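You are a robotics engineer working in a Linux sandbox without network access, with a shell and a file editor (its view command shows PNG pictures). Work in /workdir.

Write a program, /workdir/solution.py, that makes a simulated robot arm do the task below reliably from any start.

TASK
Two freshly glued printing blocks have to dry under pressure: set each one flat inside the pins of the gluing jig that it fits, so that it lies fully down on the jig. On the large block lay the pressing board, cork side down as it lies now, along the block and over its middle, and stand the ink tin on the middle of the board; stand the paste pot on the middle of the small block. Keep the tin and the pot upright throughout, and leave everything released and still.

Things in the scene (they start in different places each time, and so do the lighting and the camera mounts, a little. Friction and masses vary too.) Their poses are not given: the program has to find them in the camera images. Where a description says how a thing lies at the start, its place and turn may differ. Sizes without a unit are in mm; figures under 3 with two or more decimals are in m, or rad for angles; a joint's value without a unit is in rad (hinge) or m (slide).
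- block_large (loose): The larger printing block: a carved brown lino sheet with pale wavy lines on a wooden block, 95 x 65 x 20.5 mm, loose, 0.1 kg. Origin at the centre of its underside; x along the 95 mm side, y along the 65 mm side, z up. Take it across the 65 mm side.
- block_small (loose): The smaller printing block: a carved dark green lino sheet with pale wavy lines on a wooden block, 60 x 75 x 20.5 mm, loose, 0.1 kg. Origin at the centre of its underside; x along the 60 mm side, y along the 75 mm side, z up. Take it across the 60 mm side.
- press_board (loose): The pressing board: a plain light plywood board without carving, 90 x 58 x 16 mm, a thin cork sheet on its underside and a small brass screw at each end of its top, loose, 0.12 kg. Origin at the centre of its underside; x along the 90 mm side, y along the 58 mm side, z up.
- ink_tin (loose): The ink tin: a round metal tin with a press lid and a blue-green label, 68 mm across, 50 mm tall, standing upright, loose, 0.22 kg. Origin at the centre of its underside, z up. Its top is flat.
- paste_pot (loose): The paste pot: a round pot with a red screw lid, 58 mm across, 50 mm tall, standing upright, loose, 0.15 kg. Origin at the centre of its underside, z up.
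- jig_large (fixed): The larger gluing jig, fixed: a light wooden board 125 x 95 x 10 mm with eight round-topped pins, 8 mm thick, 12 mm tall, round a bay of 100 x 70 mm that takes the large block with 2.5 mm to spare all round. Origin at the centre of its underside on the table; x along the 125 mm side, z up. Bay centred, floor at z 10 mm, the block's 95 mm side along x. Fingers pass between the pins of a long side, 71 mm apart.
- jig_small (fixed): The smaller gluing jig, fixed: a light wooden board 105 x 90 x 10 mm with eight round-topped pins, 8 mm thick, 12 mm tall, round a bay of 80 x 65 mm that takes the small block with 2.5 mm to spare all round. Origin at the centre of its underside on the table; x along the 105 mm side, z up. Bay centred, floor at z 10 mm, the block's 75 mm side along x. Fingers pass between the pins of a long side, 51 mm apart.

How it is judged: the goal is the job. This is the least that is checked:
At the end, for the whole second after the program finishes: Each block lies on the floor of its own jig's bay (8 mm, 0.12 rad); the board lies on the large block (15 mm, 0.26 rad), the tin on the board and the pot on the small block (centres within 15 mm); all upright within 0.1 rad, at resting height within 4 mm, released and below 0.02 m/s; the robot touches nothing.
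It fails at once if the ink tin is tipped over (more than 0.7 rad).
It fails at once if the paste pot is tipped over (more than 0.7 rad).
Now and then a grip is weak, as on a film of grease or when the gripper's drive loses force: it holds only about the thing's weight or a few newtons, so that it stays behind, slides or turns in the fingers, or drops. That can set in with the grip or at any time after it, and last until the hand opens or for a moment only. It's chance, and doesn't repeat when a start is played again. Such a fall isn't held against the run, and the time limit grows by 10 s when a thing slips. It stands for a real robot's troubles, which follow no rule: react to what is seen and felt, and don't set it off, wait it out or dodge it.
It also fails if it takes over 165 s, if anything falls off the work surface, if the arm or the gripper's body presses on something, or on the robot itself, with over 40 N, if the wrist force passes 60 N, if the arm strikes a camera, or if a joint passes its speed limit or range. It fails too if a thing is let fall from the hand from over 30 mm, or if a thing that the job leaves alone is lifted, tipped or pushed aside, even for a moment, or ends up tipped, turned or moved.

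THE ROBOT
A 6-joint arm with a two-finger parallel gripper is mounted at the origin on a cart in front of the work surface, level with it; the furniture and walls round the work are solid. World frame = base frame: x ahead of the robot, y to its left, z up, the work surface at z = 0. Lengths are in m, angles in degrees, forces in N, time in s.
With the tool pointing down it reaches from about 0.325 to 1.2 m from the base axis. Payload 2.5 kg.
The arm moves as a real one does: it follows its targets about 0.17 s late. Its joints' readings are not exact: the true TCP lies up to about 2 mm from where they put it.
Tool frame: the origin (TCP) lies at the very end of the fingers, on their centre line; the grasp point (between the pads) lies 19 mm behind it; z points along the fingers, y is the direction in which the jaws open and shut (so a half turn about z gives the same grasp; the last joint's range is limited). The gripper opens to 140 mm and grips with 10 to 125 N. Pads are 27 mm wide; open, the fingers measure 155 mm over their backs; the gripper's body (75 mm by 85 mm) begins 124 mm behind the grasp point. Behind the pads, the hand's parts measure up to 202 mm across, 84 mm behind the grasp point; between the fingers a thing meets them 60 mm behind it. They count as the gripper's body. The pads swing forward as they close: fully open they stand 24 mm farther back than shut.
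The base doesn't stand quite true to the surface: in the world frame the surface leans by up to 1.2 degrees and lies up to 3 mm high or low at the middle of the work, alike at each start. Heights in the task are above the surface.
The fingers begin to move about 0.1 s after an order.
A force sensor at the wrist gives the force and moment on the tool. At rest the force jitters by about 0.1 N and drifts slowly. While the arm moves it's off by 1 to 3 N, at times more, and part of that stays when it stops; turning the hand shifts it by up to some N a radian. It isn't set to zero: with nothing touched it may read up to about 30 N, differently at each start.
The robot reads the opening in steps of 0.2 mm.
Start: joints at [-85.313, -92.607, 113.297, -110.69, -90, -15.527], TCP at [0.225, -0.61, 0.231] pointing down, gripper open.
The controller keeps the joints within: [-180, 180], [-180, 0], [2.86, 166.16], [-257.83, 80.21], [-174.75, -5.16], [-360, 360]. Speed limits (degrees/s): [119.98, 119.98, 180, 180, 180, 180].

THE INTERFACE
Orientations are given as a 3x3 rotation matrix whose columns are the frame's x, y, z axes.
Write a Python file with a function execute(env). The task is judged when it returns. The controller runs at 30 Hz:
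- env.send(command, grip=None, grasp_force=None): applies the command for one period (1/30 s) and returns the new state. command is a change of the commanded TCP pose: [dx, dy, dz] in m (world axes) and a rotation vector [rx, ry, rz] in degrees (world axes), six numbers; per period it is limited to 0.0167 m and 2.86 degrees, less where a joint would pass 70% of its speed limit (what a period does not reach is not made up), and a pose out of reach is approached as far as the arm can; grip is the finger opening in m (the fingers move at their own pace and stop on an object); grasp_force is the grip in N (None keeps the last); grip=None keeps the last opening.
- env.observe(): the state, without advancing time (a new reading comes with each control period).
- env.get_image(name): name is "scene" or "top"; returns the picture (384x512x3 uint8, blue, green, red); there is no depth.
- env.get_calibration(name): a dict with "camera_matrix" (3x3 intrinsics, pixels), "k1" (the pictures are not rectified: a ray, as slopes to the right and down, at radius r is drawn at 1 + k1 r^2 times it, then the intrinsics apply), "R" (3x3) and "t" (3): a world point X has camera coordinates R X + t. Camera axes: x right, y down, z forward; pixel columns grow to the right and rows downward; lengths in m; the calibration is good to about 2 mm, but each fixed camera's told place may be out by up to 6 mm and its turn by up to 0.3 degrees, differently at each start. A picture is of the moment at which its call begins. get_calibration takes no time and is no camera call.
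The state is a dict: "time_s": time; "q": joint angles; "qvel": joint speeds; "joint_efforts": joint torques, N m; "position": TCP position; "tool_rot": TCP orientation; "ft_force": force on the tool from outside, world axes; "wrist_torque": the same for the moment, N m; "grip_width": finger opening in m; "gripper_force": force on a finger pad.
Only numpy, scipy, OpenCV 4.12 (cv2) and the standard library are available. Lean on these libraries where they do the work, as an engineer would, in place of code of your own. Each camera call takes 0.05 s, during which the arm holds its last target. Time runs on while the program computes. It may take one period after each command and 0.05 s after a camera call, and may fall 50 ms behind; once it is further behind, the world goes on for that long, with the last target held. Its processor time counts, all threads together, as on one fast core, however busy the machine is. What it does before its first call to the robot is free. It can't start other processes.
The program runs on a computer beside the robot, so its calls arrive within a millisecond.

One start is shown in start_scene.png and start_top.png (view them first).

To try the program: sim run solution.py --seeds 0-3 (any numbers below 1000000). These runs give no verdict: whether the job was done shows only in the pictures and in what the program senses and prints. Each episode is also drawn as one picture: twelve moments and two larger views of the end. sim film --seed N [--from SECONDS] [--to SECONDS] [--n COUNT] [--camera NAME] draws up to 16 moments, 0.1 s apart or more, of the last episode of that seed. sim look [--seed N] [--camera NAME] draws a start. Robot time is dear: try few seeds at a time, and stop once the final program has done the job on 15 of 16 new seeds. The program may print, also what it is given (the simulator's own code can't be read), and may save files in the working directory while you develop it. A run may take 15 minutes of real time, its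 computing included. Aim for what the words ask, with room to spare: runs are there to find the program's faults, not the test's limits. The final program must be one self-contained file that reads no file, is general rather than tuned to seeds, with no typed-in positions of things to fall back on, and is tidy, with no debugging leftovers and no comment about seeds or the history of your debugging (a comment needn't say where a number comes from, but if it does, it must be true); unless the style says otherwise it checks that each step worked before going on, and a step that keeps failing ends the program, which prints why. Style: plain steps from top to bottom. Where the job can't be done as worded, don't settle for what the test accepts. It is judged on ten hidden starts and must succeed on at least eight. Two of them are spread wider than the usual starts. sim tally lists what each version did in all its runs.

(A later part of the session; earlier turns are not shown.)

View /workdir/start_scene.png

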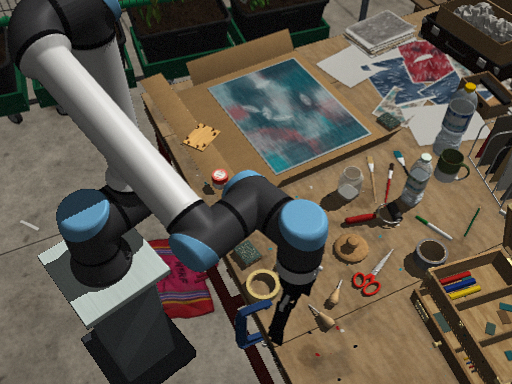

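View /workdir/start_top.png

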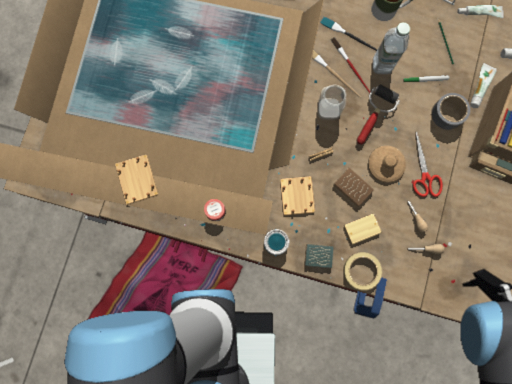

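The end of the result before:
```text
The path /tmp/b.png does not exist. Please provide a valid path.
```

```bash
cd /workdir; ls pics | tr '\n' ' '; sim look --seed 0 --camera top; ls pics | wc -l
```

```text
look_1.png look_10.png look_11.png look_12.png look_13.png look_14.png look_15.png look_16.png look_17.png look_18.png look_19.png look_2.png look_20.png look_21.png look_22.png look_23.png look_24.png look_25.png look_26.png look_27.png look_28.png look_29.png look_3.png look_30.png look_31.png look_32.png look_33.png look_34.png look_35.png look_36.png look_37.png look_38.png look_39.png look_4.png look_40.png look_41.png look_42.png look_43.png look_44.png look_45.png look_46.png look_47.png look_48.png look_49.png look_5.png look_50.png look_51.png look_52.png look_53.png look_54.png look_55.png look_56.png look_57.png look_58.png look_59.png look_6.png look_60.png look_61.png look_62.png look_63.png look_64.png look_65.png look_66.png look_67.png look_68.png look_69.png look_7.png look_70.png look_71.png look_72.png look_8.png look_9.png picture: /workdir/pics/look_73.png
73
```

```bash
cd /workdir; mkdir -p looks; for n in $(seq 2 14); do cp pics/look_$n.png looks/$n.png; done; cp pics/look_15.png looks/0.png; cp pics/look_16.png looks/1.png; for n in $(seq 17 72); do cp pics/look_$n.png looks/$((n-2)).png; done; python3 -c "
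import cv2,numpy as np,pickle
d=pickle.load(open('data/p0.pkl','rb'));l=cv2.imread('looks/0.png')
print(np.std(d['top'].astype(float)-d['top2']),np.std(d['top'].astype(float)-l))
z=lambda a:cv2.resize(a,None,fx=6,fy=6,interpolation=cv2.INTER_NEAREST)
cv2.imwrite('/tmp/a.png',np.hstack([z(d['top'][130:300,260:410]),z(cv2.imread('looks/4.png')[110:280,250:400])]))
cv2.imwrite('/tmp/b.png',cv2.resize(d['scene'][20:350,130:460],None,fx=4,fy=4,interpolation=cv2.INTER_CUBIC))
im=[cv2.imread('looks/%d.png'%s)[110:300,80:440] for s in range(15,70)]
cv2.imwrite('/tmp/c.png',np.vstack([np.hstack(im[i:i+5]) for i in range(0,40,5)]))
"
```

View /tmp/a.png

View /tmp/b.png

View /tmp/c.png

```text
1.378882287561392 34.86911897535049
```

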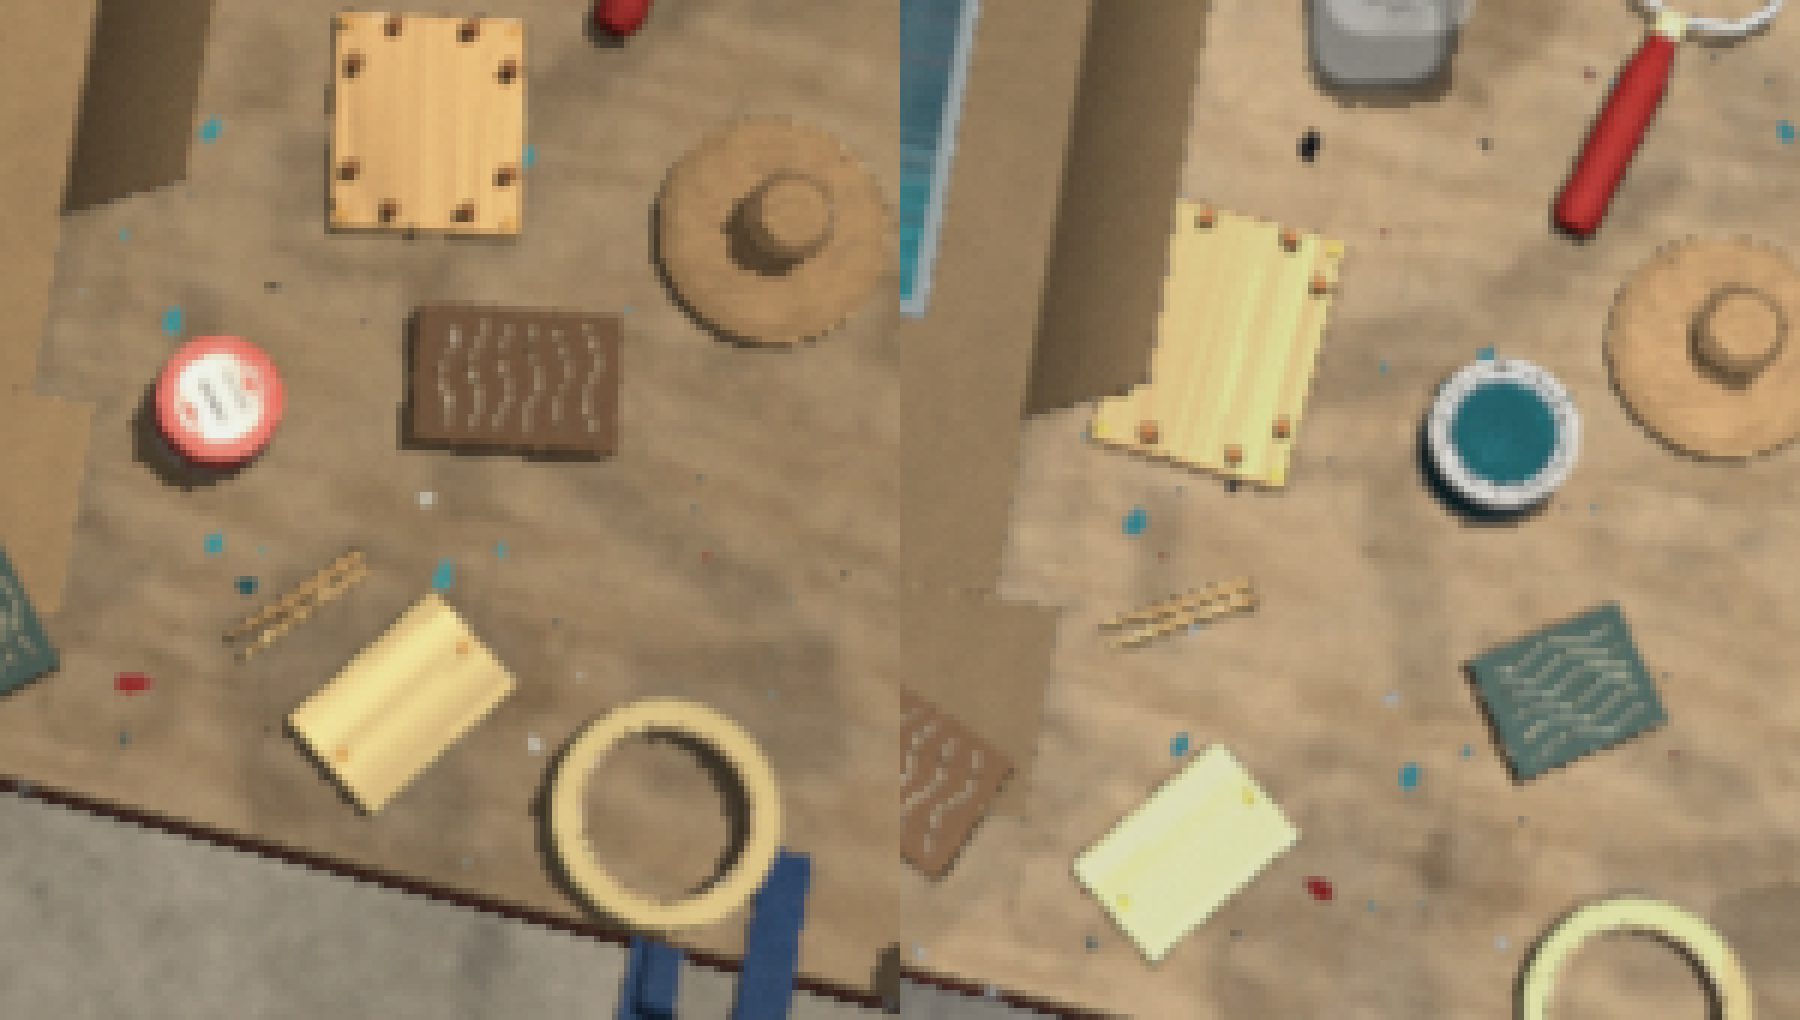

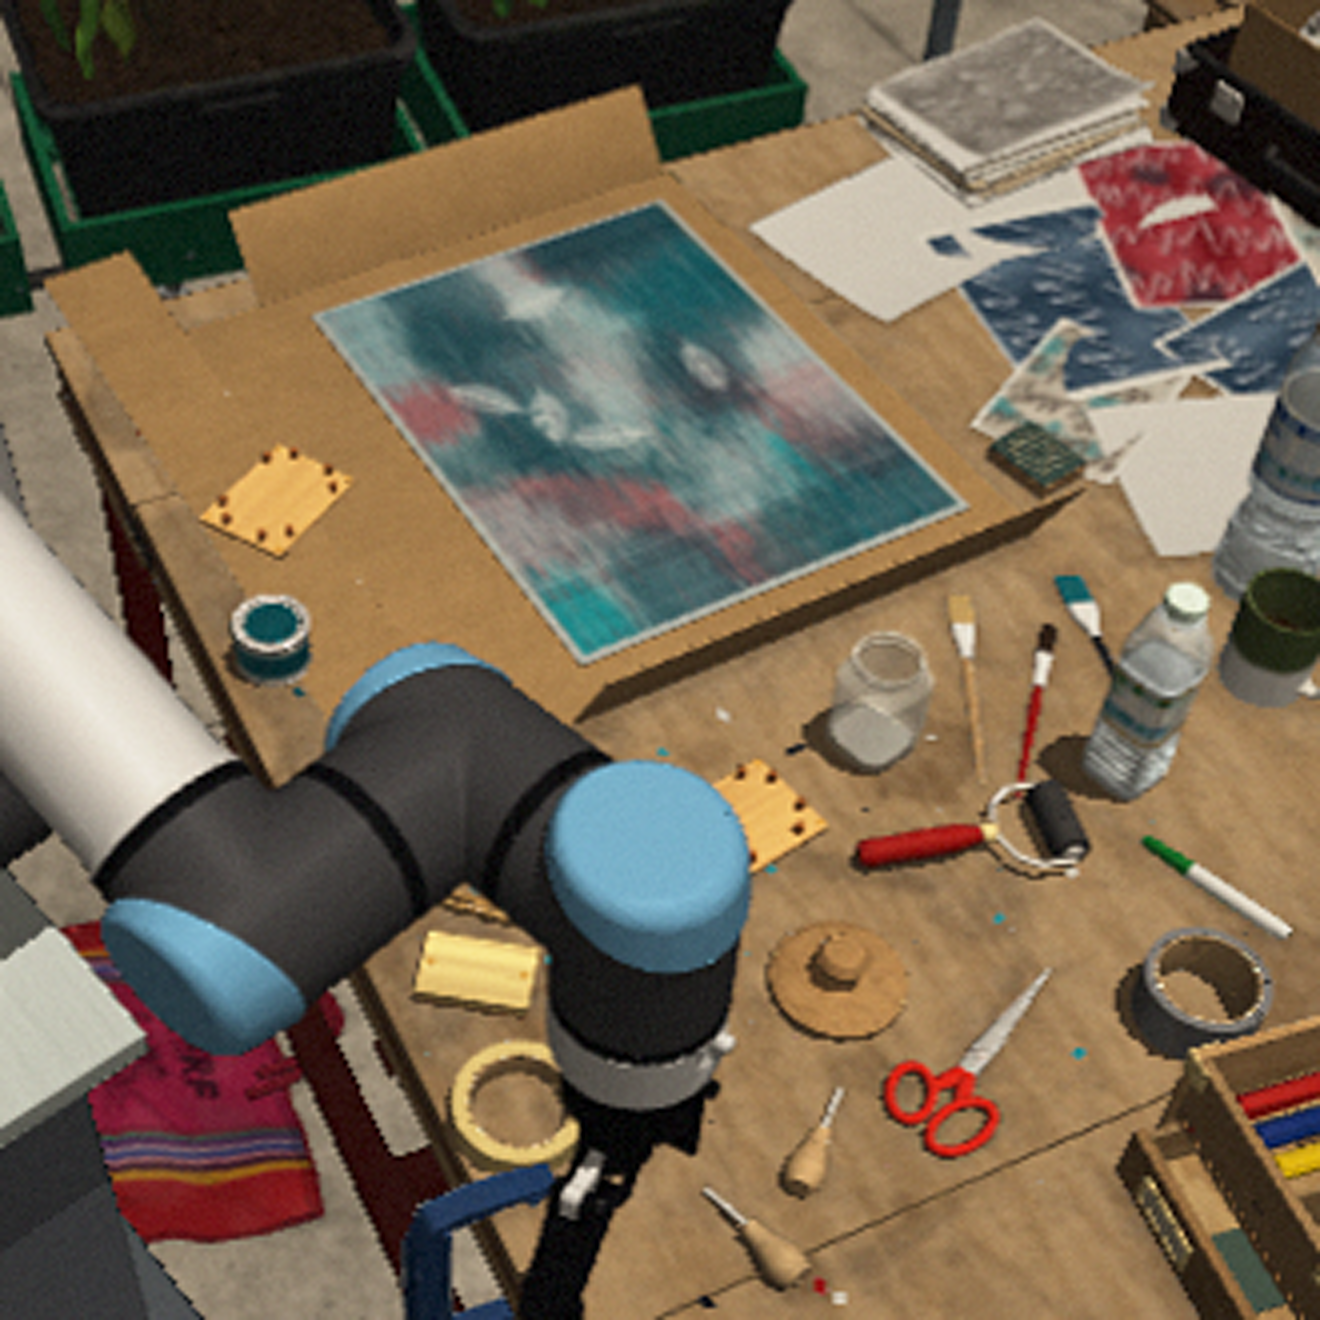

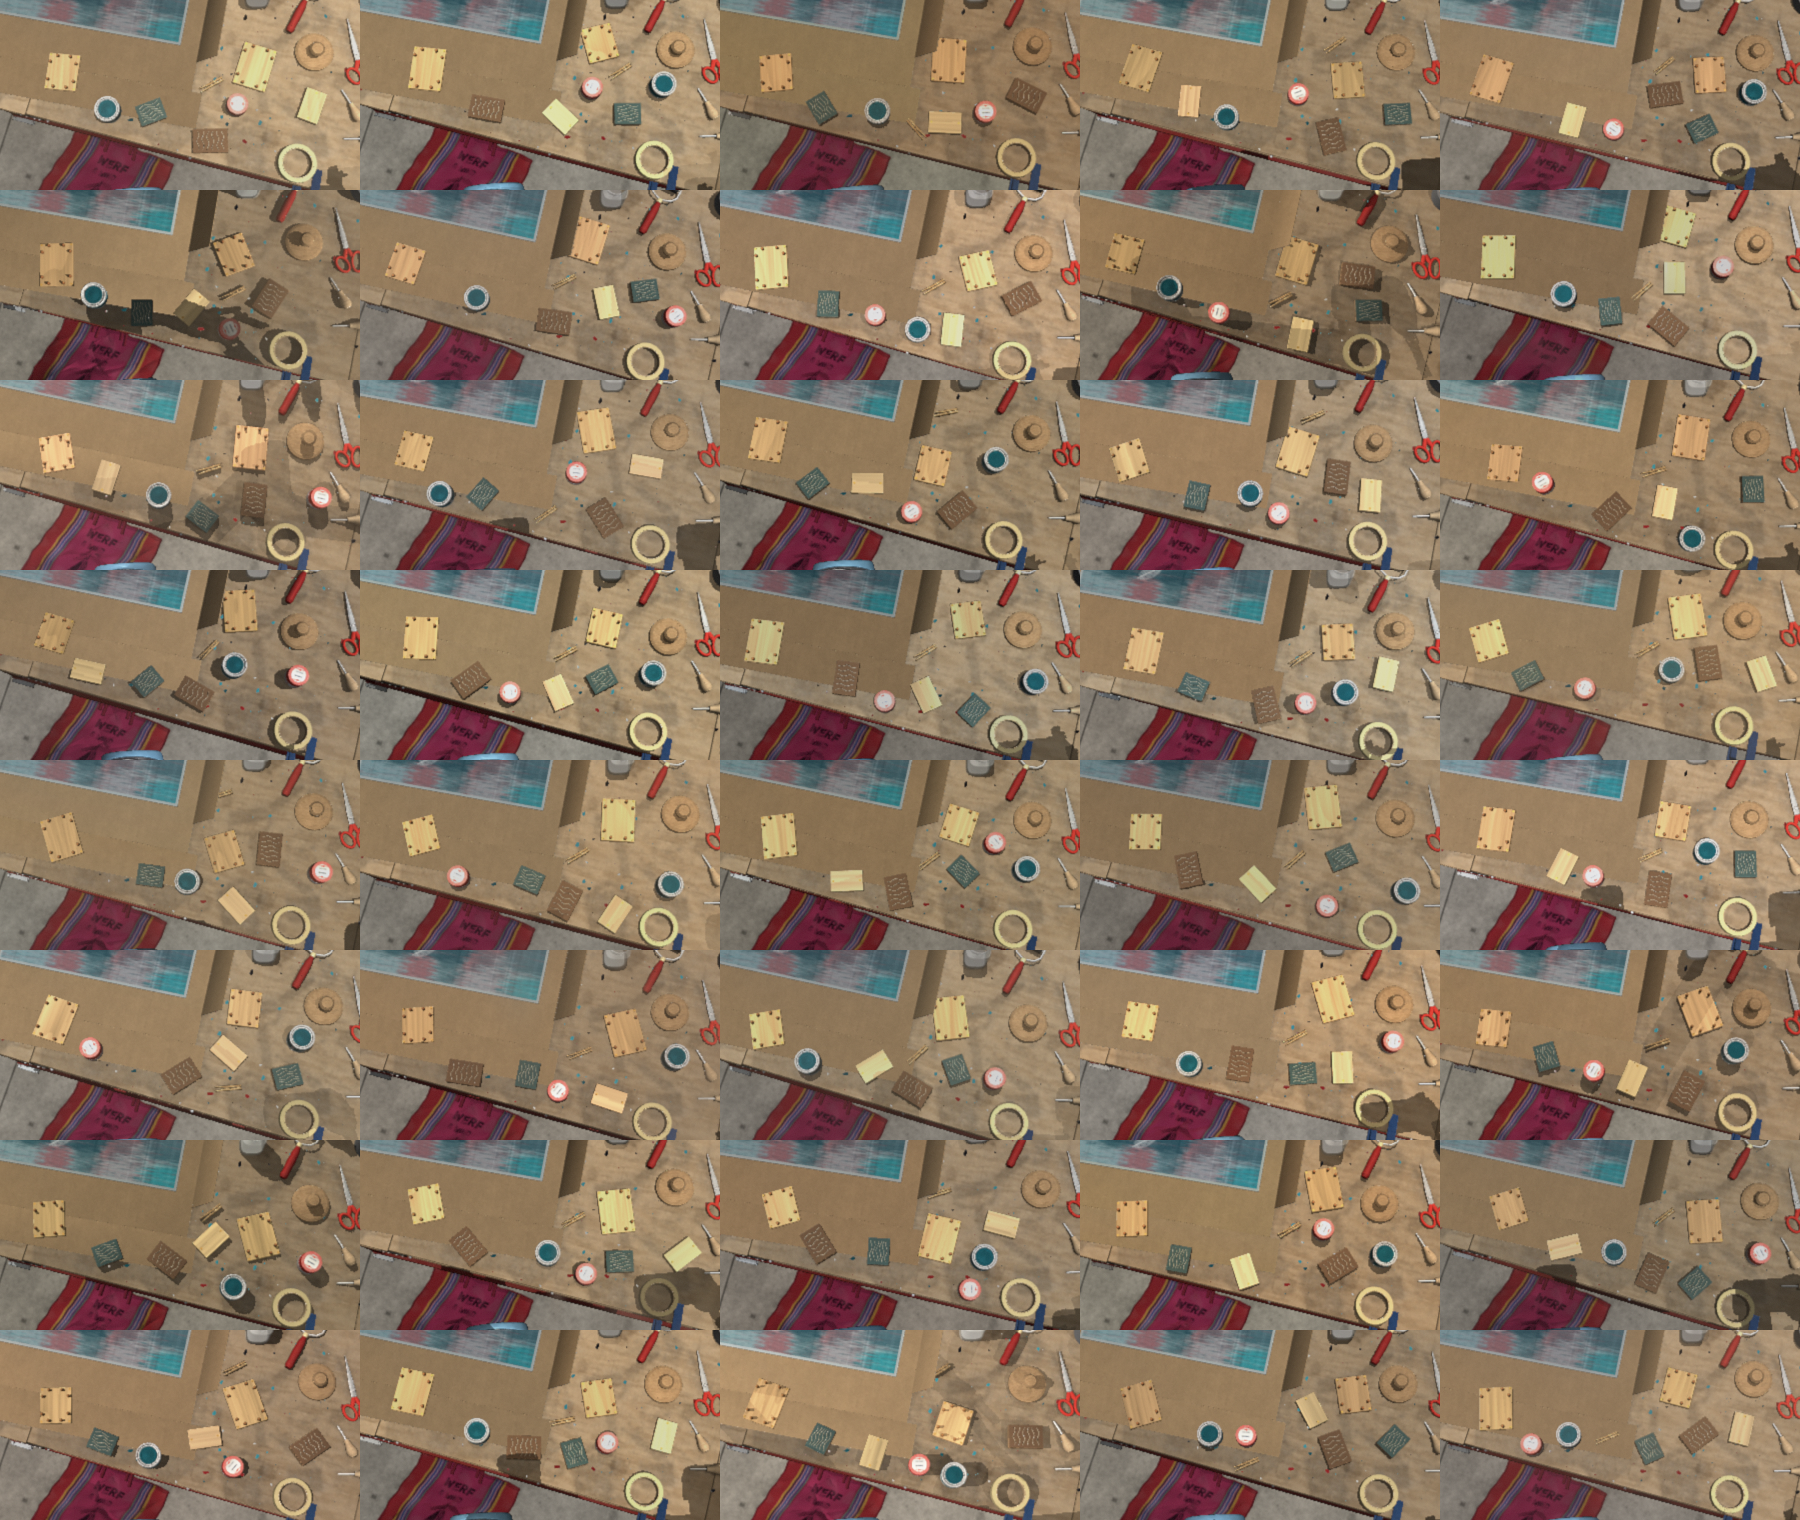

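```bash
cd /workdir; cat > vis0.py <<'E'
import numpy as np, cv2, pickle
cal=pickle.load(open('data/p0.pkl','rb'))['top_cal']
RES=.002
X=np.arange(.28,.86,RES);Y=np.arange(-.58,.56,RES)
def proj(P,cal):
    c=P@cal['R'].T+cal['t'];s=c[...,:2]/c[...,2:];s=s*(1+cal['k1']*(s**2).sum(-1,keepdims=True))
    K=cal['camera_matrix'];return (s*K[[0,1],[0,1]]+K[:2,2]).astype(np.float32)
def rect(img,z):
    x,y=np.meshgrid(X,Y,indexing='ij');P=np.dstack([x,y,np.full_like(x,z)])
    return cv2.remap(img.astype(np.float32),proj(P,cal),None,cv2.INTER_CUBIC,borderMode=cv2.BORDER_REPLICATE)
rows=[]
for s in (20,23,25,30,35,52):
    v=rect(cv2.imread('looks/%d.png'%s),.02)
    L=np.log(np.maximum(v,0)+8);L-=np.median(L.reshape(-1,3),0)
    lum=L.mean(2);red=L[...,2]-L[...,1];yel=L[...,1]-L[...,0]
    k=cv2.getStructuringElement(cv2.MORPH_ELLIPSE,(5,5));k2=cv2.getStructuringElement(cv2.MORPH_ELLIPSE,(9,9))
    g=lambda a:cv2.cvtColor(np.clip(a,0,255).astype(np.uint8),cv2.COLOR_GRAY2BGR)
    r=[np.clip(v,0,255).astype(np.uint8),g(128+red*500),g(128+yel*500),g(cv2.morphologyEx(L[...,1],cv2.MORPH_TOPHAT,k)*800),g(cv2.morphologyEx(L[...,1],cv2.MORPH_BLACKHAT,k2)*500)]
    rows.append(np.hstack([a[20:250,70:490] for a in r]))
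cv2.imwrite('/tmp/a.png',np.vstack(rows))
E
python3 vis0.py
```

View /tmp/a.png

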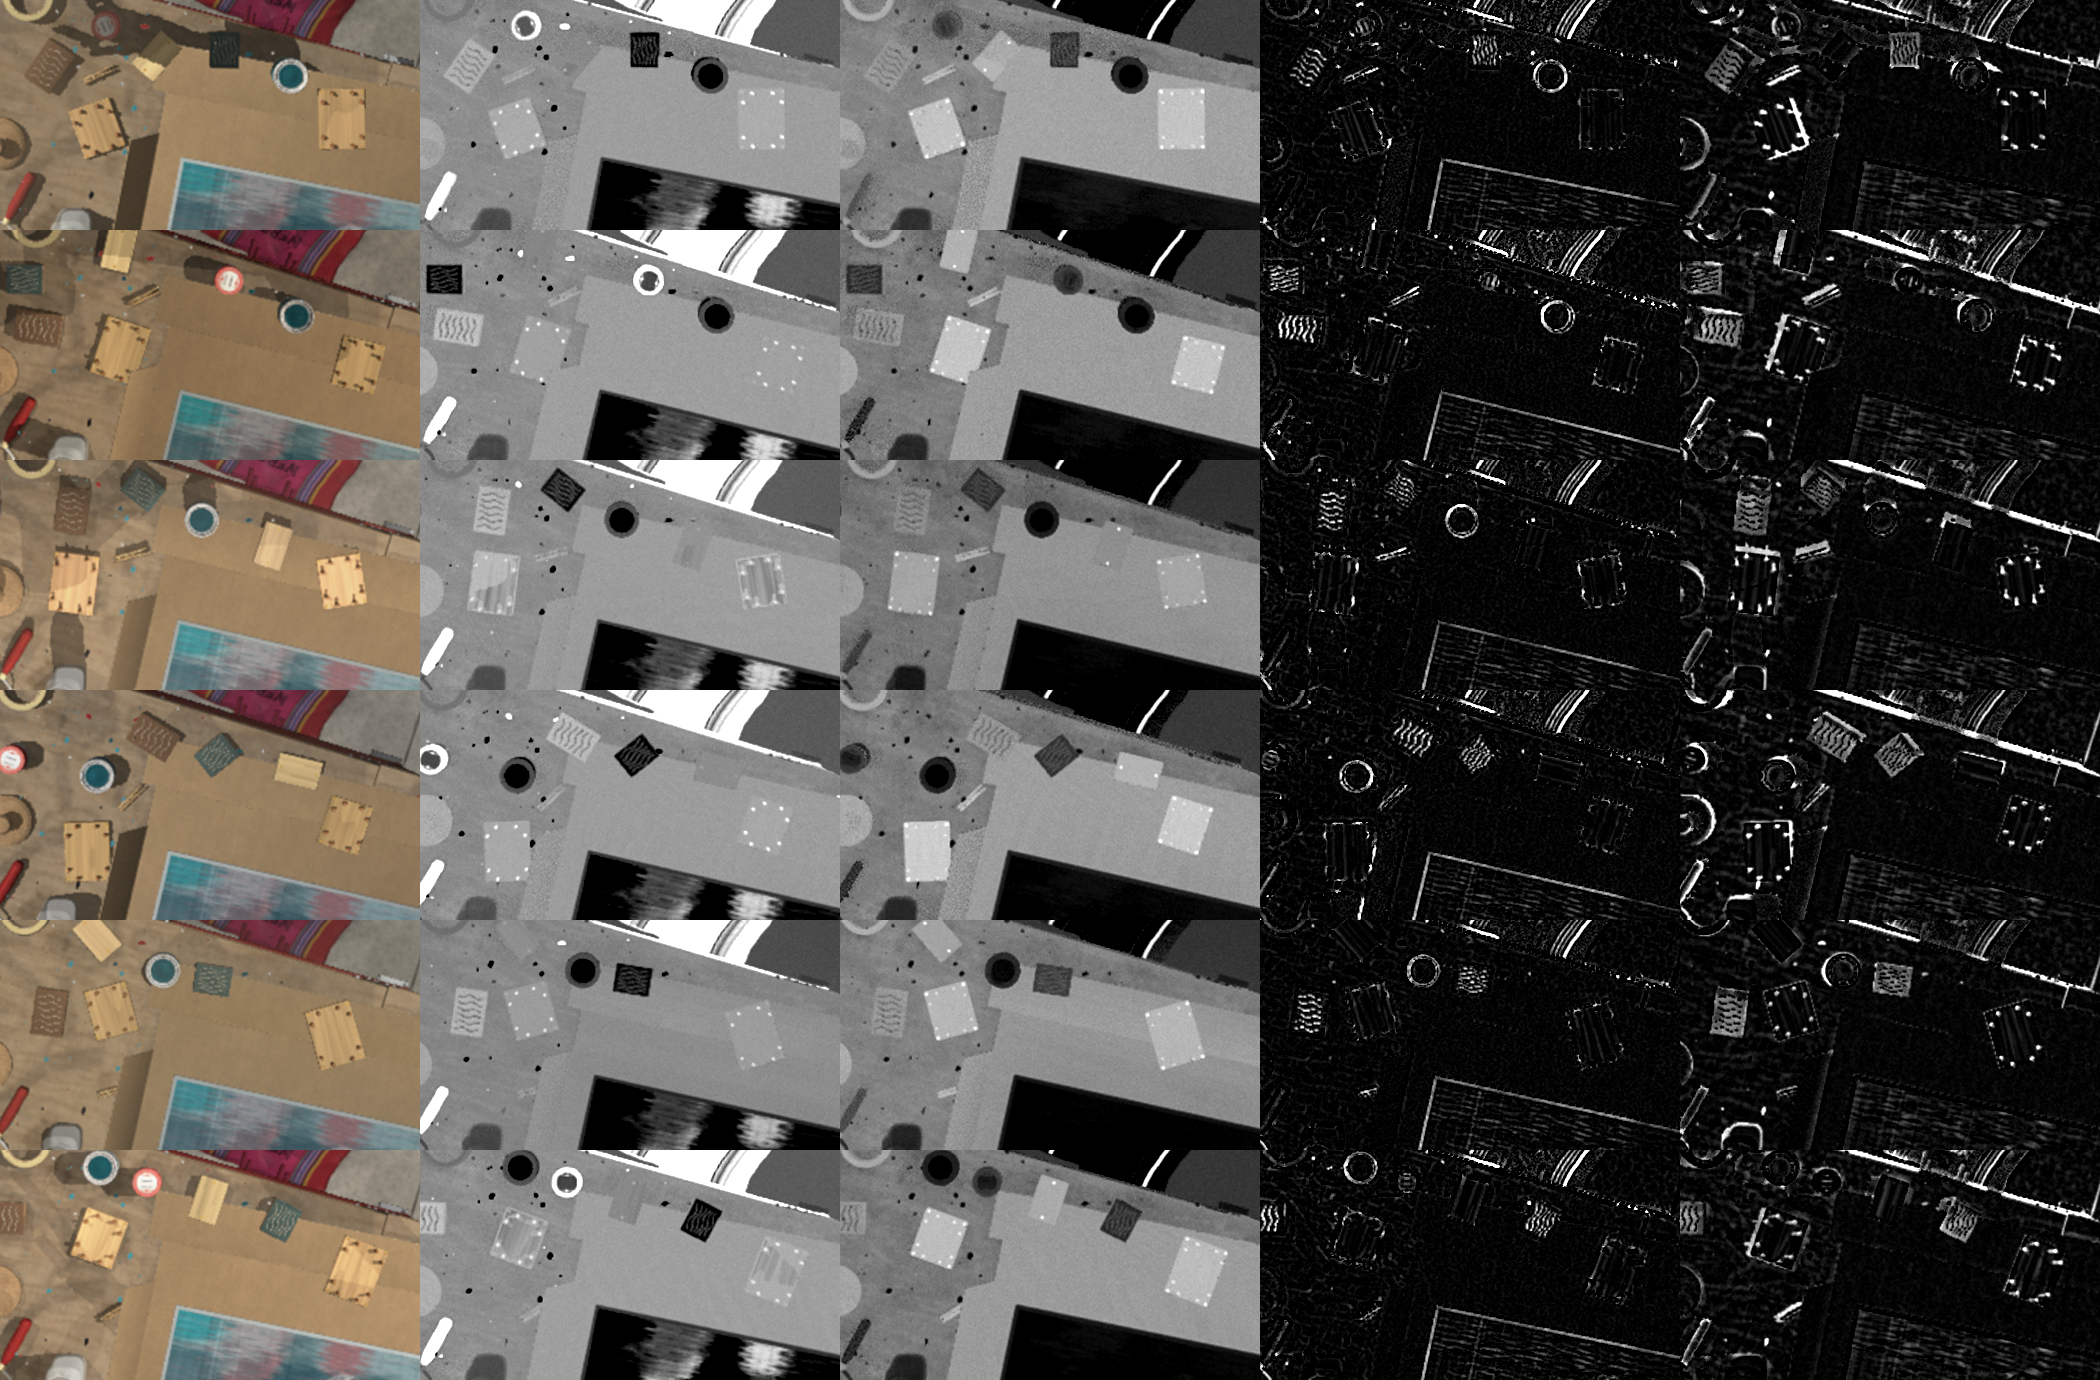

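```bash
cd /workdir; cat > vision.py <<'E'
from collections import namedtuple

import cv2
import numpy as np
from scipy.optimize import least_squares

MM = 0.001

# length x width x height; a thing is gripped across its width, and a pose's yaw is that of its length.
Shape = namedtuple("Shape", "length width height round")
SHAPES = {
    "jig_large": Shape(125 * MM, 95 * MM, 10 * MM, False),
    "jig_small": Shape(105 * MM, 90 * MM, 10 * MM, False),
    "block_large": Shape(95 * MM, 65 * MM, 20.5 * MM, False),
    "block_small": Shape(75 * MM, 60 * MM, 20.5 * MM, False),
    "press_board": Shape(90 * MM, 58 * MM, 16 * MM, False),
    "ink_tin": Shape(68 * MM, 68 * MM, 50 * MM, True),
    "paste_pot": Shape(58 * MM, 58 * MM, 50 * MM, True),
}
# Pin centres in one quadrant of each jig: the pin of the short side, the pin of the long side.
PINS = {
    "jig_large": np.array([[54, 21], [35.5, 39]]) * MM,
    "jig_small": np.array([[44, 18.5], [25.5, 36.5]]) * MM,
}

CELL = 2 * MM
GRID_X = np.arange(0.24, 0.90, CELL)
GRID_Y = np.arange(-0.60, 0.60, CELL)

Pose = namedtuple("Pose", "xy yaw score")


def turn(yaw):
    return np.array([[np.cos(yaw), -np.sin(yaw)], [np.sin(yaw), np.cos(yaw)]])


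def ramp(value, low, high):
    return np.clip((value - low) / (high - low), 0, 1)


def disc(cells):
    return cv2.getStructuringElement(cv2.MORPH_ELLIPSE, (cells, cells))


class Picture:
    """A picture from the top camera, sampled at points given by x, y and height."""

    def __init__(self, image, calibration):
        self.image, self.cal = image, calibration
        self.grid = np.dstack(np.meshgrid(GRID_X, GRID_Y, indexing="ij"))

    def sample(self, xy, z):
        points = np.dstack([xy, np.full(xy.shape[:2], z)]) @ self.cal["R"].T + self.cal["t"]
        slopes = points[..., :2] / points[..., 2:]
        slopes *= 1 + self.cal["k1"] * (slopes ** 2).sum(-1, keepdims=True)
        matrix = self.cal["camera_matrix"]
        pixels = (slopes * np.diag(matrix)[:2] + matrix[:2, 2]).astype(np.float32)
        return np.maximum(cv2.remap(self.image, pixels, None, cv2.INTER_CUBIC, borderMode=cv2.BORDER_REPLICATE), 0)

    def features(self, z):
        log = np.log(self.sample(self.grid, z) + 8)
        log -= np.median(log[::4, ::4].reshape(-1, 3), axis=0)
        blue, green, red = cv2.split(log)
        redness, yellowness = red - green, green - blue
        mix = cv2.merge([green, 2 * redness, 2 * yellowness])
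        dx, dy = cv2.Sobel(mix, -1, 0, 1) / 8, cv2.Sobel(mix, -1, 1, 0) / 8
        xx, yy, xy = (dx * dx).sum(2), (dy * dy).sum(2), (dx * dy).sum(2)
        strength = xx + yy + 0.03 ** 2
        lines = cv2.blur(cv2.morphologyEx(green, cv2.MORPH_TOPHAT, disc(5)), (7, 7))
        return {
            "edge_cos": (xx - yy) / strength,
            "edge_sin": 2 * xy / strength,
            "busy": (xx + yy) / strength,
            "dots": ramp(cv2.morphologyEx(cv2.GaussianBlur(redness, (0, 0), 0.8), cv2.MORPH_TOPHAT, disc(7)), 0.02, 0.08),
            "wood": ramp(yellowness + 0.3 * np.maximum(green, 0), 0.0, 0.12) * ramp(redness, 0.25, 0.15),
            "carved": ramp(lines, 0.02, 0.06),
            "brown": ramp(redness, 0.0, 0.06) * ramp(yellowness, -0.2, -0.1),
            "green": ramp(redness, -0.1, -0.2) * ramp(yellowness, -0.35, -0.25),
            "teal": ramp(redness, -0.25, -0.45),
            "grey": ramp(np.hypot(redness + 0.19, yellowness + 0.3), 0.25, 0.12),
            "red": ramp(redness, 0.05, 0.2),
        }


def template(name, yaw):
    shape = SHAPES[name]
    half = int((np.hypot(shape.length, shape.width) / 2 + 10 * MM) / CELL)
    steps = np.arange(-half, half + 1) * CELL
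    offsets = np.dstack(np.meshgrid(steps, steps, indexing="ij"))
    local = np.abs(offsets @ turn(yaw))
    if shape.round:
        outside = np.linalg.norm(local, axis=2) - shape.width / 2
        normal = np.arctan2(offsets[..., 1], offsets[..., 0])
    else:
        beyond = local - [shape.length / 2, shape.width / 2]
        outside = beyond.max(axis=2)
        normal = yaw + np.pi / 2 * beyond.argmax(axis=2)

    def band(inner, outer):
        mask = (outside > inner * MM) & (outside <= outer * MM)
        return mask / mask.sum()

    rim = np.exp(-0.5 * (outside / (1.3 * MM)) ** 2)
    rim /= rim.sum()
    weights = {"edge_cos": rim * np.cos(2 * normal), "edge_sin": rim * np.sin(2 * normal)}
    if name in PINS:
        pins = sum(np.linalg.norm(local - pin, axis=2) < 3.5 * MM for pin in PINS[name])
        weights.update(dots=0.7 * pins / pins.sum() - band(-99, -18), wood=0.5 * band(-99, -2))
    elif name == "press_board":
        weights.update(wood=band(-99, -2), carved=-band(-99, -6), dots=-band(-8, 0))
    elif name == "block_large":
        weights.update(brown=0.5 * band(-99, -2), carved=0.5 * band(-99, -10))
    elif name == "block_small":
        weights.update(green=0.6 * band(-99, -2) - 0.6 * band(5, 10), carved=0.4 * band(-99, -10))
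    elif name == "ink_tin":
        weights.update(teal=0.6 * band(-99, -13) - 0.6 * band(-7, -2), grey=0.4 * band(-7, -2))
    else:
        weights.update(red=0.6 * band(-6, -1) - 0.6 * band(-99, -14), grey=0.4 * band(-99, -12))
    return weights


def search(picture, name, z, allowed=None):
    maps = picture.features(z)
    keys = list(template(name, 0))
    stack = np.dstack([maps[key] for key in keys]).astype(np.float32)
    best = Pose(None, 0, -np.inf)
    for yaw in [0] if SHAPES[name].round else np.radians(np.arange(-90, 90, 5)):
        weights = np.dstack(list(template(name, yaw).values())).astype(np.float32)
        half = len(weights) // 2
        score = cv2.matchTemplate(stack, weights, cv2.TM_CCORR) / 2
        if allowed is not None:
            score *= allowed[half:-half, half:-half]
        _, peak, _, (column, row) = cv2.minMaxLoc(score)
        if peak > best.score:
            best = Pose(picture.grid[row + half, column + half], yaw, peak)
    return best
E
cat > tv.py <<'E'
import pickle,time,sys
from multiprocessing import Pool
from vision import *
cv2.setNumThreads(1)
cal=pickle.load(open('data/p0.pkl','rb'))['top_cal']
def f(s):
    p=Picture(cv2.imread('looks/%d.png'%s).astype(np.float32),cal);r={};t=time.process_time()
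    for n,sh in SHAPES.items():
        a=search(p,n,sh.height)
        b=search(p,n,sh.height,np.linalg.norm(p.grid-a.xy,axis=2)>.05)
        r[n]=(a,b)
    return r,(time.process_time()-t)/2
R=Pool(4).map(f,range(71));print('time',R[0][1]);R=[r[0] for r in R]
pickle.dump(R,open('data/det.pkl','wb'))
for n in SHAPES:
    a=np.array([r[n][0].score for r in R]);b=np.array([r[n][1].score for r in R]);xy=np.array([r[n][0].xy for r in R])
    print(n,'best min/med %.2f(%d) %.2f second max %.2f(%d) margin %.2f(%d)'%(a.min(),a.argmin(),np.median(a),b.max(),b.argmax(),(a-b).min(),(a-b).argmin()),xy.min(0).round(2),xy.max(0).round(2))
E
python3 tv.py
```

```text
time 5.164214116
jig_large best min/med 0.61(11) 0.78 second max 0.60(61) margin 0.13(11) [ 0.48 -0.33] [0.65 0.3 ]
jig_small best min/med 0.67(68) 0.83 second max 0.70(36) margin 0.04(29) [ 0.5  -0.36] [0.66 0.28]
block_large best min/med 0.70(33) 0.83 second max 0.55(24) margin 0.19(32) [ 0.36 -0.45] [0.52 0.13]
block_small best min/med 0.74(25) 0.88 second max 0.55(12) margin 0.25(30) [ 0.34 -0.47] [0.51 0.17]
press_board best min/med 0.76(20) 0.88 second max 0.83(24) margin 0.01(32) [ 0.33 -0.49] [0.68 0.54]
ink_tin best min/med 0.77(4) 0.87 second max 0.47(1) margin 0.37(8) [ 0.31 -0.48] [0.55 0.17]
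paste_pot best min/med 0.61(24) 0.88 second max 0.52(1) margin 0.21(24) [ 0.34 -0.47] [0.55 0.16]
```

```bash
cd /workdir; cat > avg.py <<'E'
import pickle
from vision import *
cal=pickle.load(open('data/p0.pkl','rb'))['top_cal'];R=pickle.load(open('data/det.pkl','rb'))
g=np.arange(-70,70.1,.25)*MM;G=np.dstack(np.meshgrid(g,g))
P=[Picture(cv2.imread('looks/%d.png'%s).astype(np.float32),cal) for s in range(71)]
out=[]
for n in ('jig_large','jig_small'):
    ims=[p.sample(G@turn(r[n][0].yaw).T+r[n][0].xy,.010) for p,r in zip(P,R)]
    m=np.mean(ims,0);m=(m+m[::-1]+m[:,::-1]+m[::-1,::-1])/4;out.append(m)
    red=np.log(m[...,2]/m[...,1])
    for pin in PINS[n]:
        k=np.linalg.norm(G-pin,axis=2)<.008;w=np.maximum(red[k]-(red[k].max()+np.median(red))/2,0);print(n,(G[k]*w[:,None]).sum(0)/w.sum()*1e3)
    print(np.degrees([r[n][0].yaw for r in R]).round())
cv2.imwrite('/tmp/a.png',np.hstack(out))
for s,r in enumerate(R):
    a,b=r['press_board']
    if a.score-b.score<.12: print(s,a,b)
    a,b=r['jig_small']
    if a.score-b.score<.1: print(s,'js',a,b)
E
python3 avg.py
```

View /tmp/a.png

```text
jig_large [52.95037353 20.22979504]
jig_large [34.76909564 38.51256493]
[-20.  20. -15.   5. -15. -10.  -5. -10.  10.  10. -15. -20. -15. -10.
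  15. -20.  -5.  -5. -20. -20.   0. -20.   5. -20.   0.  -5.  10. -10.
 -20. -10.   0.  -5. -10. -10.   5.  15.  -5.   5.   5. -10. -20.  10.
   5.  15.  20.  10.   5. -15.  10.   5.  15. -15. -20.  15.   0. -10.
  10.  -5. -15.  -5.  20.  10. -10.   0. -10. -10.   5. -10.   5.  10.
  15.]
jig_small [43.11995225 17.77833997]
jig_small [24.95876957 35.9874212 ]
[  5.  -5. -15. -15. -15. -20. -10.  15.  -5.  15.  15. -15. -20. -20.
  10.  -5.  15.   5.   5.   0.  20. -20.  10. -15. -20.  10. -15. -15.
  20.  -5. -20. -15.   5.   0.  15.  15.  15. -20.   0. -10. -10.   0.
  10. -10.  -5.   5.  10.  15.   0.  15.   0.   5. -20.   5. -15.  20.
  -5.  10. -15.  20.  20.  20.  15. -10.   5. -20.  -5.  -5.   0.  -5.
 -25.]
2 js Pose(xy=array([0.568, 0.256]), yaw=np.float64(-0.2617993877991494), score=0.7279265522956848) Pose(xy=array([ 0.612, -0.294]), yaw=np.float64(-0.2617993877991494), score=0.6744706630706787)
6 Pose(xy=array([0.478, 0.084]), yaw=np.float64(-1.3089969389957472), score=0.8812793493270874) Pose(xy=array([0.708, 0.518]), yaw=np.float64(-0.2617993877991494), score=0.7824562788009644)
8 Pose(xy=array([ 0.394, -0.16 ]), yaw=np.float64(-0.4363323129985824), score=0.8580032587051392) Pose(xy=array([0.662, 0.534]), yaw=np.float64(-0.2617993877991494), score=0.7540835738182068)
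10 js Pose(xy=array([0.562, 0.252]), yaw=np.float64(0.2617993877991494), score=0.7476239204406738) Pose(xy=array([ 0.588, -0.302]), yaw=np.float64(-0.2617993877991494), score=0.6685218214988708)
15 Pose(xy=array([ 0.458, -0.458]), yaw=np.float64(-0.3490658503988659), score=0.8959459662437439) Pose(xy=array([0.68, 0.52]), yaw=np.float64(-0.2617993877991494), score=0.7836018800735474)
18 Pose(xy=array([0.48 , 0.098]), yaw=np.float64(-0.08726646259971647), score=0.7740007042884827) Pose(xy=array([ 0.524, -0.326]), yaw=np.float64(0.0), score=0.682034969329834)
20 Pose(xy=array([ 0.432, -0.128]), yaw=np.float64(-0.6981317007977318), score=0.763281524181366) Pose(xy=array([ 0.576, -0.264]), yaw=np.float64(0.3490658503988659), score=0.6688672304153442)
22 Pose(xy=array([ 0.368, -0.236]), yaw=np.float64(-0.17453292519943295), score=0.8679409027099609) Pose(xy=array([0.672, 0.508]), yaw=np.float64(-0.3490658503988659), score=0.7601838111877441)
22 js Pose(xy=array([ 0.532, -0.314]), yaw=np.float64(0.17453292519943295), score=0.771614670753479) Pose(xy=array([0.544, 0.262]), yaw=np.float64(0.08726646259971647), score=0.672366201877594)
24 Pose(xy=array([ 0.51 , -0.248]), yaw=np.float64(0.0), score=0.9119623303413391) Pose(xy=array([0.698, 0.514]), yaw=np.float64(-0.2617993877991494), score=0.8296271562576294)
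29 js Pose(xy=array([0.536, 0.224]), yaw=np.float64(-0.08726646259971647), score=0.7140620946884155) Pose(xy=array([ 0.59 , -0.296]), yaw=np.float64(-0.17453292519943295), score=0.6742254495620728)
30 js Pose(xy=array([0.592, 0.254]), yaw=np.float64(-0.3490658503988659), score=0.7385765314102173) Pose(xy=array([ 0.638, -0.268]), yaw=np.float64(0.0), score=0.6825649738311768)
32 Pose(xy=array([0.68 , 0.536]), yaw=np.float64(-0.2617993877991494), score=0.8299474120140076) Pose(xy=array([ 0.41 , -0.166]), yaw=np.float64(0.4363323129985824), score=0.8179358243942261)
49 js Pose(xy=array([0.576, 0.212]), yaw=np.float64(0.2617993877991494), score=0.718449592590332) Pose(xy=array([ 0.52 , -0.332]), yaw=np.float64(0.08726646259971647), score=0.6244955062866211)
54 Pose(xy=array([ 0.474, -0.428]), yaw=np.float64(-0.2617993877991494), score=0.8283366560935974) Pose(xy=array([0.534, 0.226]), yaw=np.float64(0.0), score=0.7162743210792542)
57 js Pose(xy=array([0.544, 0.216]), yaw=np.float64(0.17453292519943295), score=0.6881229281425476) Pose(xy=array([ 0.614, -0.262]), yaw=np.float64(-0.17453292519943295), score=0.6249175667762756)
64 Pose(xy=array([ 0.432, -0.478]), yaw=np.float64(-0.6981317007977318), score=0.8952829241752625) Pose(xy=array([0.662, 0.5  ]), yaw=np.float64(-0.2617993877991494), score=0.7895471453666687)
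68 js Pose(xy=array([0.568, 0.26 ]), yaw=np.float64(0.0), score=0.6677573323249817) Pose(xy=array([ 0.548, -0.246]), yaw=np.float64(0.08726646259971647), score=0.5979442596435547)
69 js Pose(xy=array([0.554, 0.274]), yaw=np.float64(-0.08726646259971647), score=0.7269250154495239) Pose(xy=array([ 0.612, -0.272]), yaw=np.float64(0.17453292519943295), score=0.6659672856330872)
[ WARN:0@4.841] global loadsave.cpp:1063 imwrite_ Unsupported depth image for selected encoder is fallbacked to CV_8U.
```

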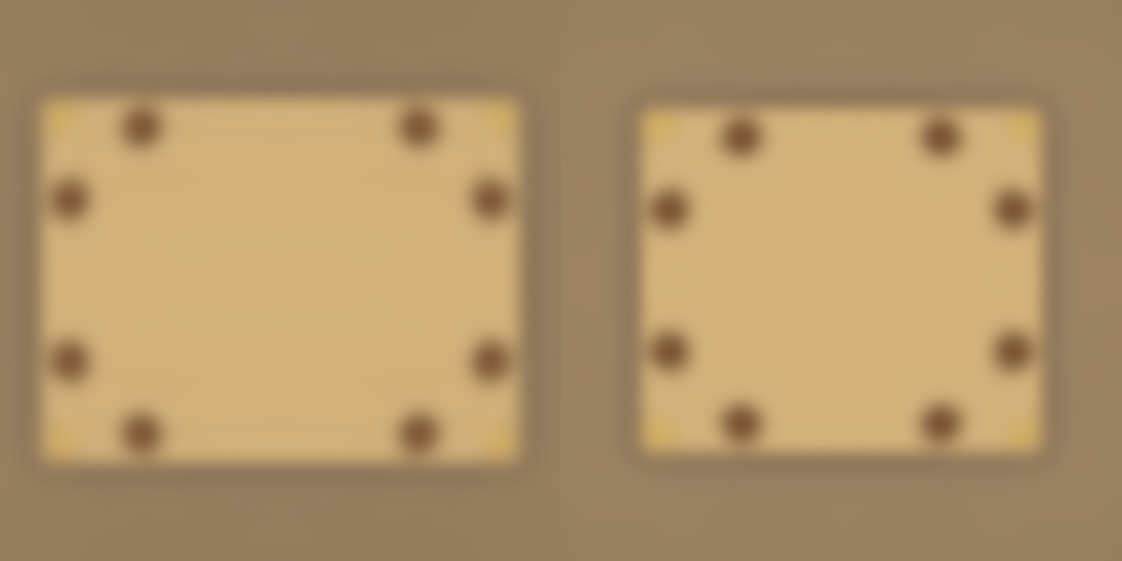

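```bash
cd /workdir; python3 - <<'E'
s=open('vision.py').read()
s=s.replace("[54, 21]","[54, 20.5]").replace("[44, 18.5]","[44, 18]").replace("-0.60, 0.60","-0.62, 0.52")
s=s.replace('''            "carved"''','''            "pale": ramp(green + yellowness, 0.15, 0.35),
            "carved"''',1)
s=s.replace("wood=band(-99, -2), carved","wood=0.6 * band(-99, -2), pale=0.4 * band(-99, -2) - 0.4 * band(3, 8), carved")
s+='''

def outline(shape):
    """Points on the edge of a thing's top, and their outward normals, in the thing's own frame."""
    if shape.round:
        angles = np.radians(np.arange(0, 360, 6))
        normals = np.column_stack([np.cos(angles), np.sin(angles)])
        return normals * shape.width / 2, normals
    half = np.array([shape.length, shape.width]) / 2
    normals = np.repeat([[1, 0], [0, 1], [-1, 0], [0, -1]], 16, axis=0)
    along = np.tile(np.linspace(-1, 1, 16), 4)[:, None] * normals[:, ::-1]
    return normals * half + along * (half - 4 * MM), normals


def refine(picture, name, z, pose, dbg=None):
    shape = SHAPES[name]
    points, normals = outline(shape)
    steps = np.arange(-4.5, 4.6, 0.25) * MM
    xy, yaw = pose.xy, pose.yaw
    for _ in range(4):
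        rays = (points[:, None] + normals[:, None] * steps[:, None]) @ turn(yaw).T + xy
        colours = picture.sample(rays, z)
        if name.startswith("block"):
            outer = colours[:, -1:] + 1
            colours = colours[..., 2:] - colours[..., 1:2] * outer[..., 2:] / outer[..., 1:2] if MODE else colours
        colours = cv2.GaussianBlur(colours, (0, 0), 2, sigmaY=0.7).reshape(len(points), len(steps), -1)
        change = np.linalg.norm(np.gradient(colours, axis=1), axis=2)
        weight = np.maximum(change - 0.7 * change.max(axis=1, keepdims=True), 1e-9)
        edges = weight @ steps / weight.sum(axis=1)
        lever = points[:, 0] * normals[:, 1] - points[:, 1] * normals[:, 0]
        design = np.column_stack([normals, lever, np.ones(len(points))])
        fit = least_squares(lambda p: design @ p - edges / MM, np.zeros(4), loss="cauchy", f_scale=0.7).x * MM
        xy, yaw = xy + turn(yaw) @ fit[:2], yaw + (0 if shape.round else fit[2])
    if dbg is not None: dbg.append(edges/MM)
    return Pose(xy, yaw, pose.score)
MODE=0
'''
open('vision.py','w').write(s)
E
python3 tv.py; cat > tr.py <<'E'
import pickle,vision
from vision import *
np.set_printoptions(precision=2,suppress=True)
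cal=pickle.load(open('data/p0.pkl','rb'))['top_cal'];R=pickle.load(open('data/det.pkl','rb'))
P=[Picture(cv2.imread('looks/%d.png'%s).astype(np.float32),cal) for s in range(71)]
F={}
for mode in (0,1):
  vision.MODE=mode
  for n,sh in SHAPES.items():
    if mode and not n.startswith('block'): continue
    d=[];f=[refine(p,n,sh.height,r[n][0],d) for p,r in zip(P,R)];F[n,mode]=f
    if sh.round: m=np.median(d,1);print(n,m.mean(),m.std(),np.std(d,1).mean());continue
    m=np.median(np.reshape(d,(-1,4,16)),2);sz=m[:,:2]+m[:,2:]
    print(n,mode,'size err',sz.mean(0),sz.std(0),sz.min(0),sz.max(0),'scatter',np.reshape(d,(-1,4,16)).std(2).mean())
for n in ('block_large','block_small'):
    d=np.array([[*(a.xy-b.xy)*1e3,np.degrees(a.yaw-b.yaw)] for a,b in zip(F[n,0],F[n,1])]);print(n,d.mean(0),d.std(0),abs(d).max(0))
E
python3 tr.py
```

```text
time 5.100241546
jig_large best min/med 0.61(11) 0.78 second max 0.60(61) margin 0.14(11) [ 0.48 -0.33] [0.65 0.3 ]
jig_small best min/med 0.68(68) 0.83 second max 0.70(36) margin 0.05(29) [ 0.5  -0.36] [0.66 0.28]
block_large best min/med 0.69(33) 0.82 second max 0.55(24) margin 0.19(32) [ 0.36 -0.45] [0.52 0.13]
block_small best min/med 0.74(25) 0.89 second max 0.55(12) margin 0.26(30) [ 0.34 -0.47] [0.51 0.17]
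press_board best min/med 0.65(20) 0.87 second max 0.65(13) margin 0.05(20) [ 0.33 -0.49] [0.53 0.16]
ink_tin best min/med 0.78(4) 0.88 second max 0.48(1) margin 0.38(8) [ 0.31 -0.48] [0.55 0.17]
paste_pot best min/med 0.60(24) 0.89 second max 0.53(18) margin 0.20(24) [ 0.34 -0.47] [0.55 0.16]
jig_large 0 size err [-5.04 -4.13] [1.08 1.  ] [-6.68 -6.2 ] [-1.38 -0.72] scatter 0.39653761734491644
jig_small 0 size err [-4.79 -3.92] [0.95 0.95] [-6.32 -5.6 ] [-2.56 -2.16] scatter 0.41662645844590096
block_large 0 size err [0.71 1.14] [1.89 1.75] [-3.94 -3.07] [4.85 4.84] scatter 0.520698606227409
block_small 0 size err [0.6  0.91] [2.24 1.56] [-4.08 -2.86] [4.57 4.98] scatter 0.47670286301480586
press_board 0 size err [-2.83 -2.24] [0.91 0.71] [-4.87 -3.79] [-0.63 -0.85] scatter 0.248470840794889
ink_tin -0.5313177725727077 0.38611722752052935 0.326084944956677
paste_pot -1.384073769047929 0.3349917046069798 0.3819199743709555
block_large 1 size err [-2.05 -1.6 ] [1.14 0.71] [-4.06 -3.06] [1.5  0.31] scatter 0.4612504032689046
block_small 1 size err [-2.89 -2.52] [0.88 0.64] [-4.48 -4.02] [-0.24 -0.92] scatter 0.27527719997461836
block_large [-0.79  0.58 -0.08] [0.83 1.11 0.39] [3.1  3.01 1.7 ]
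block_small [-1.28  0.75 -0.03] [0.98 1.36 0.45] [3.53 4.44 1.45]
```

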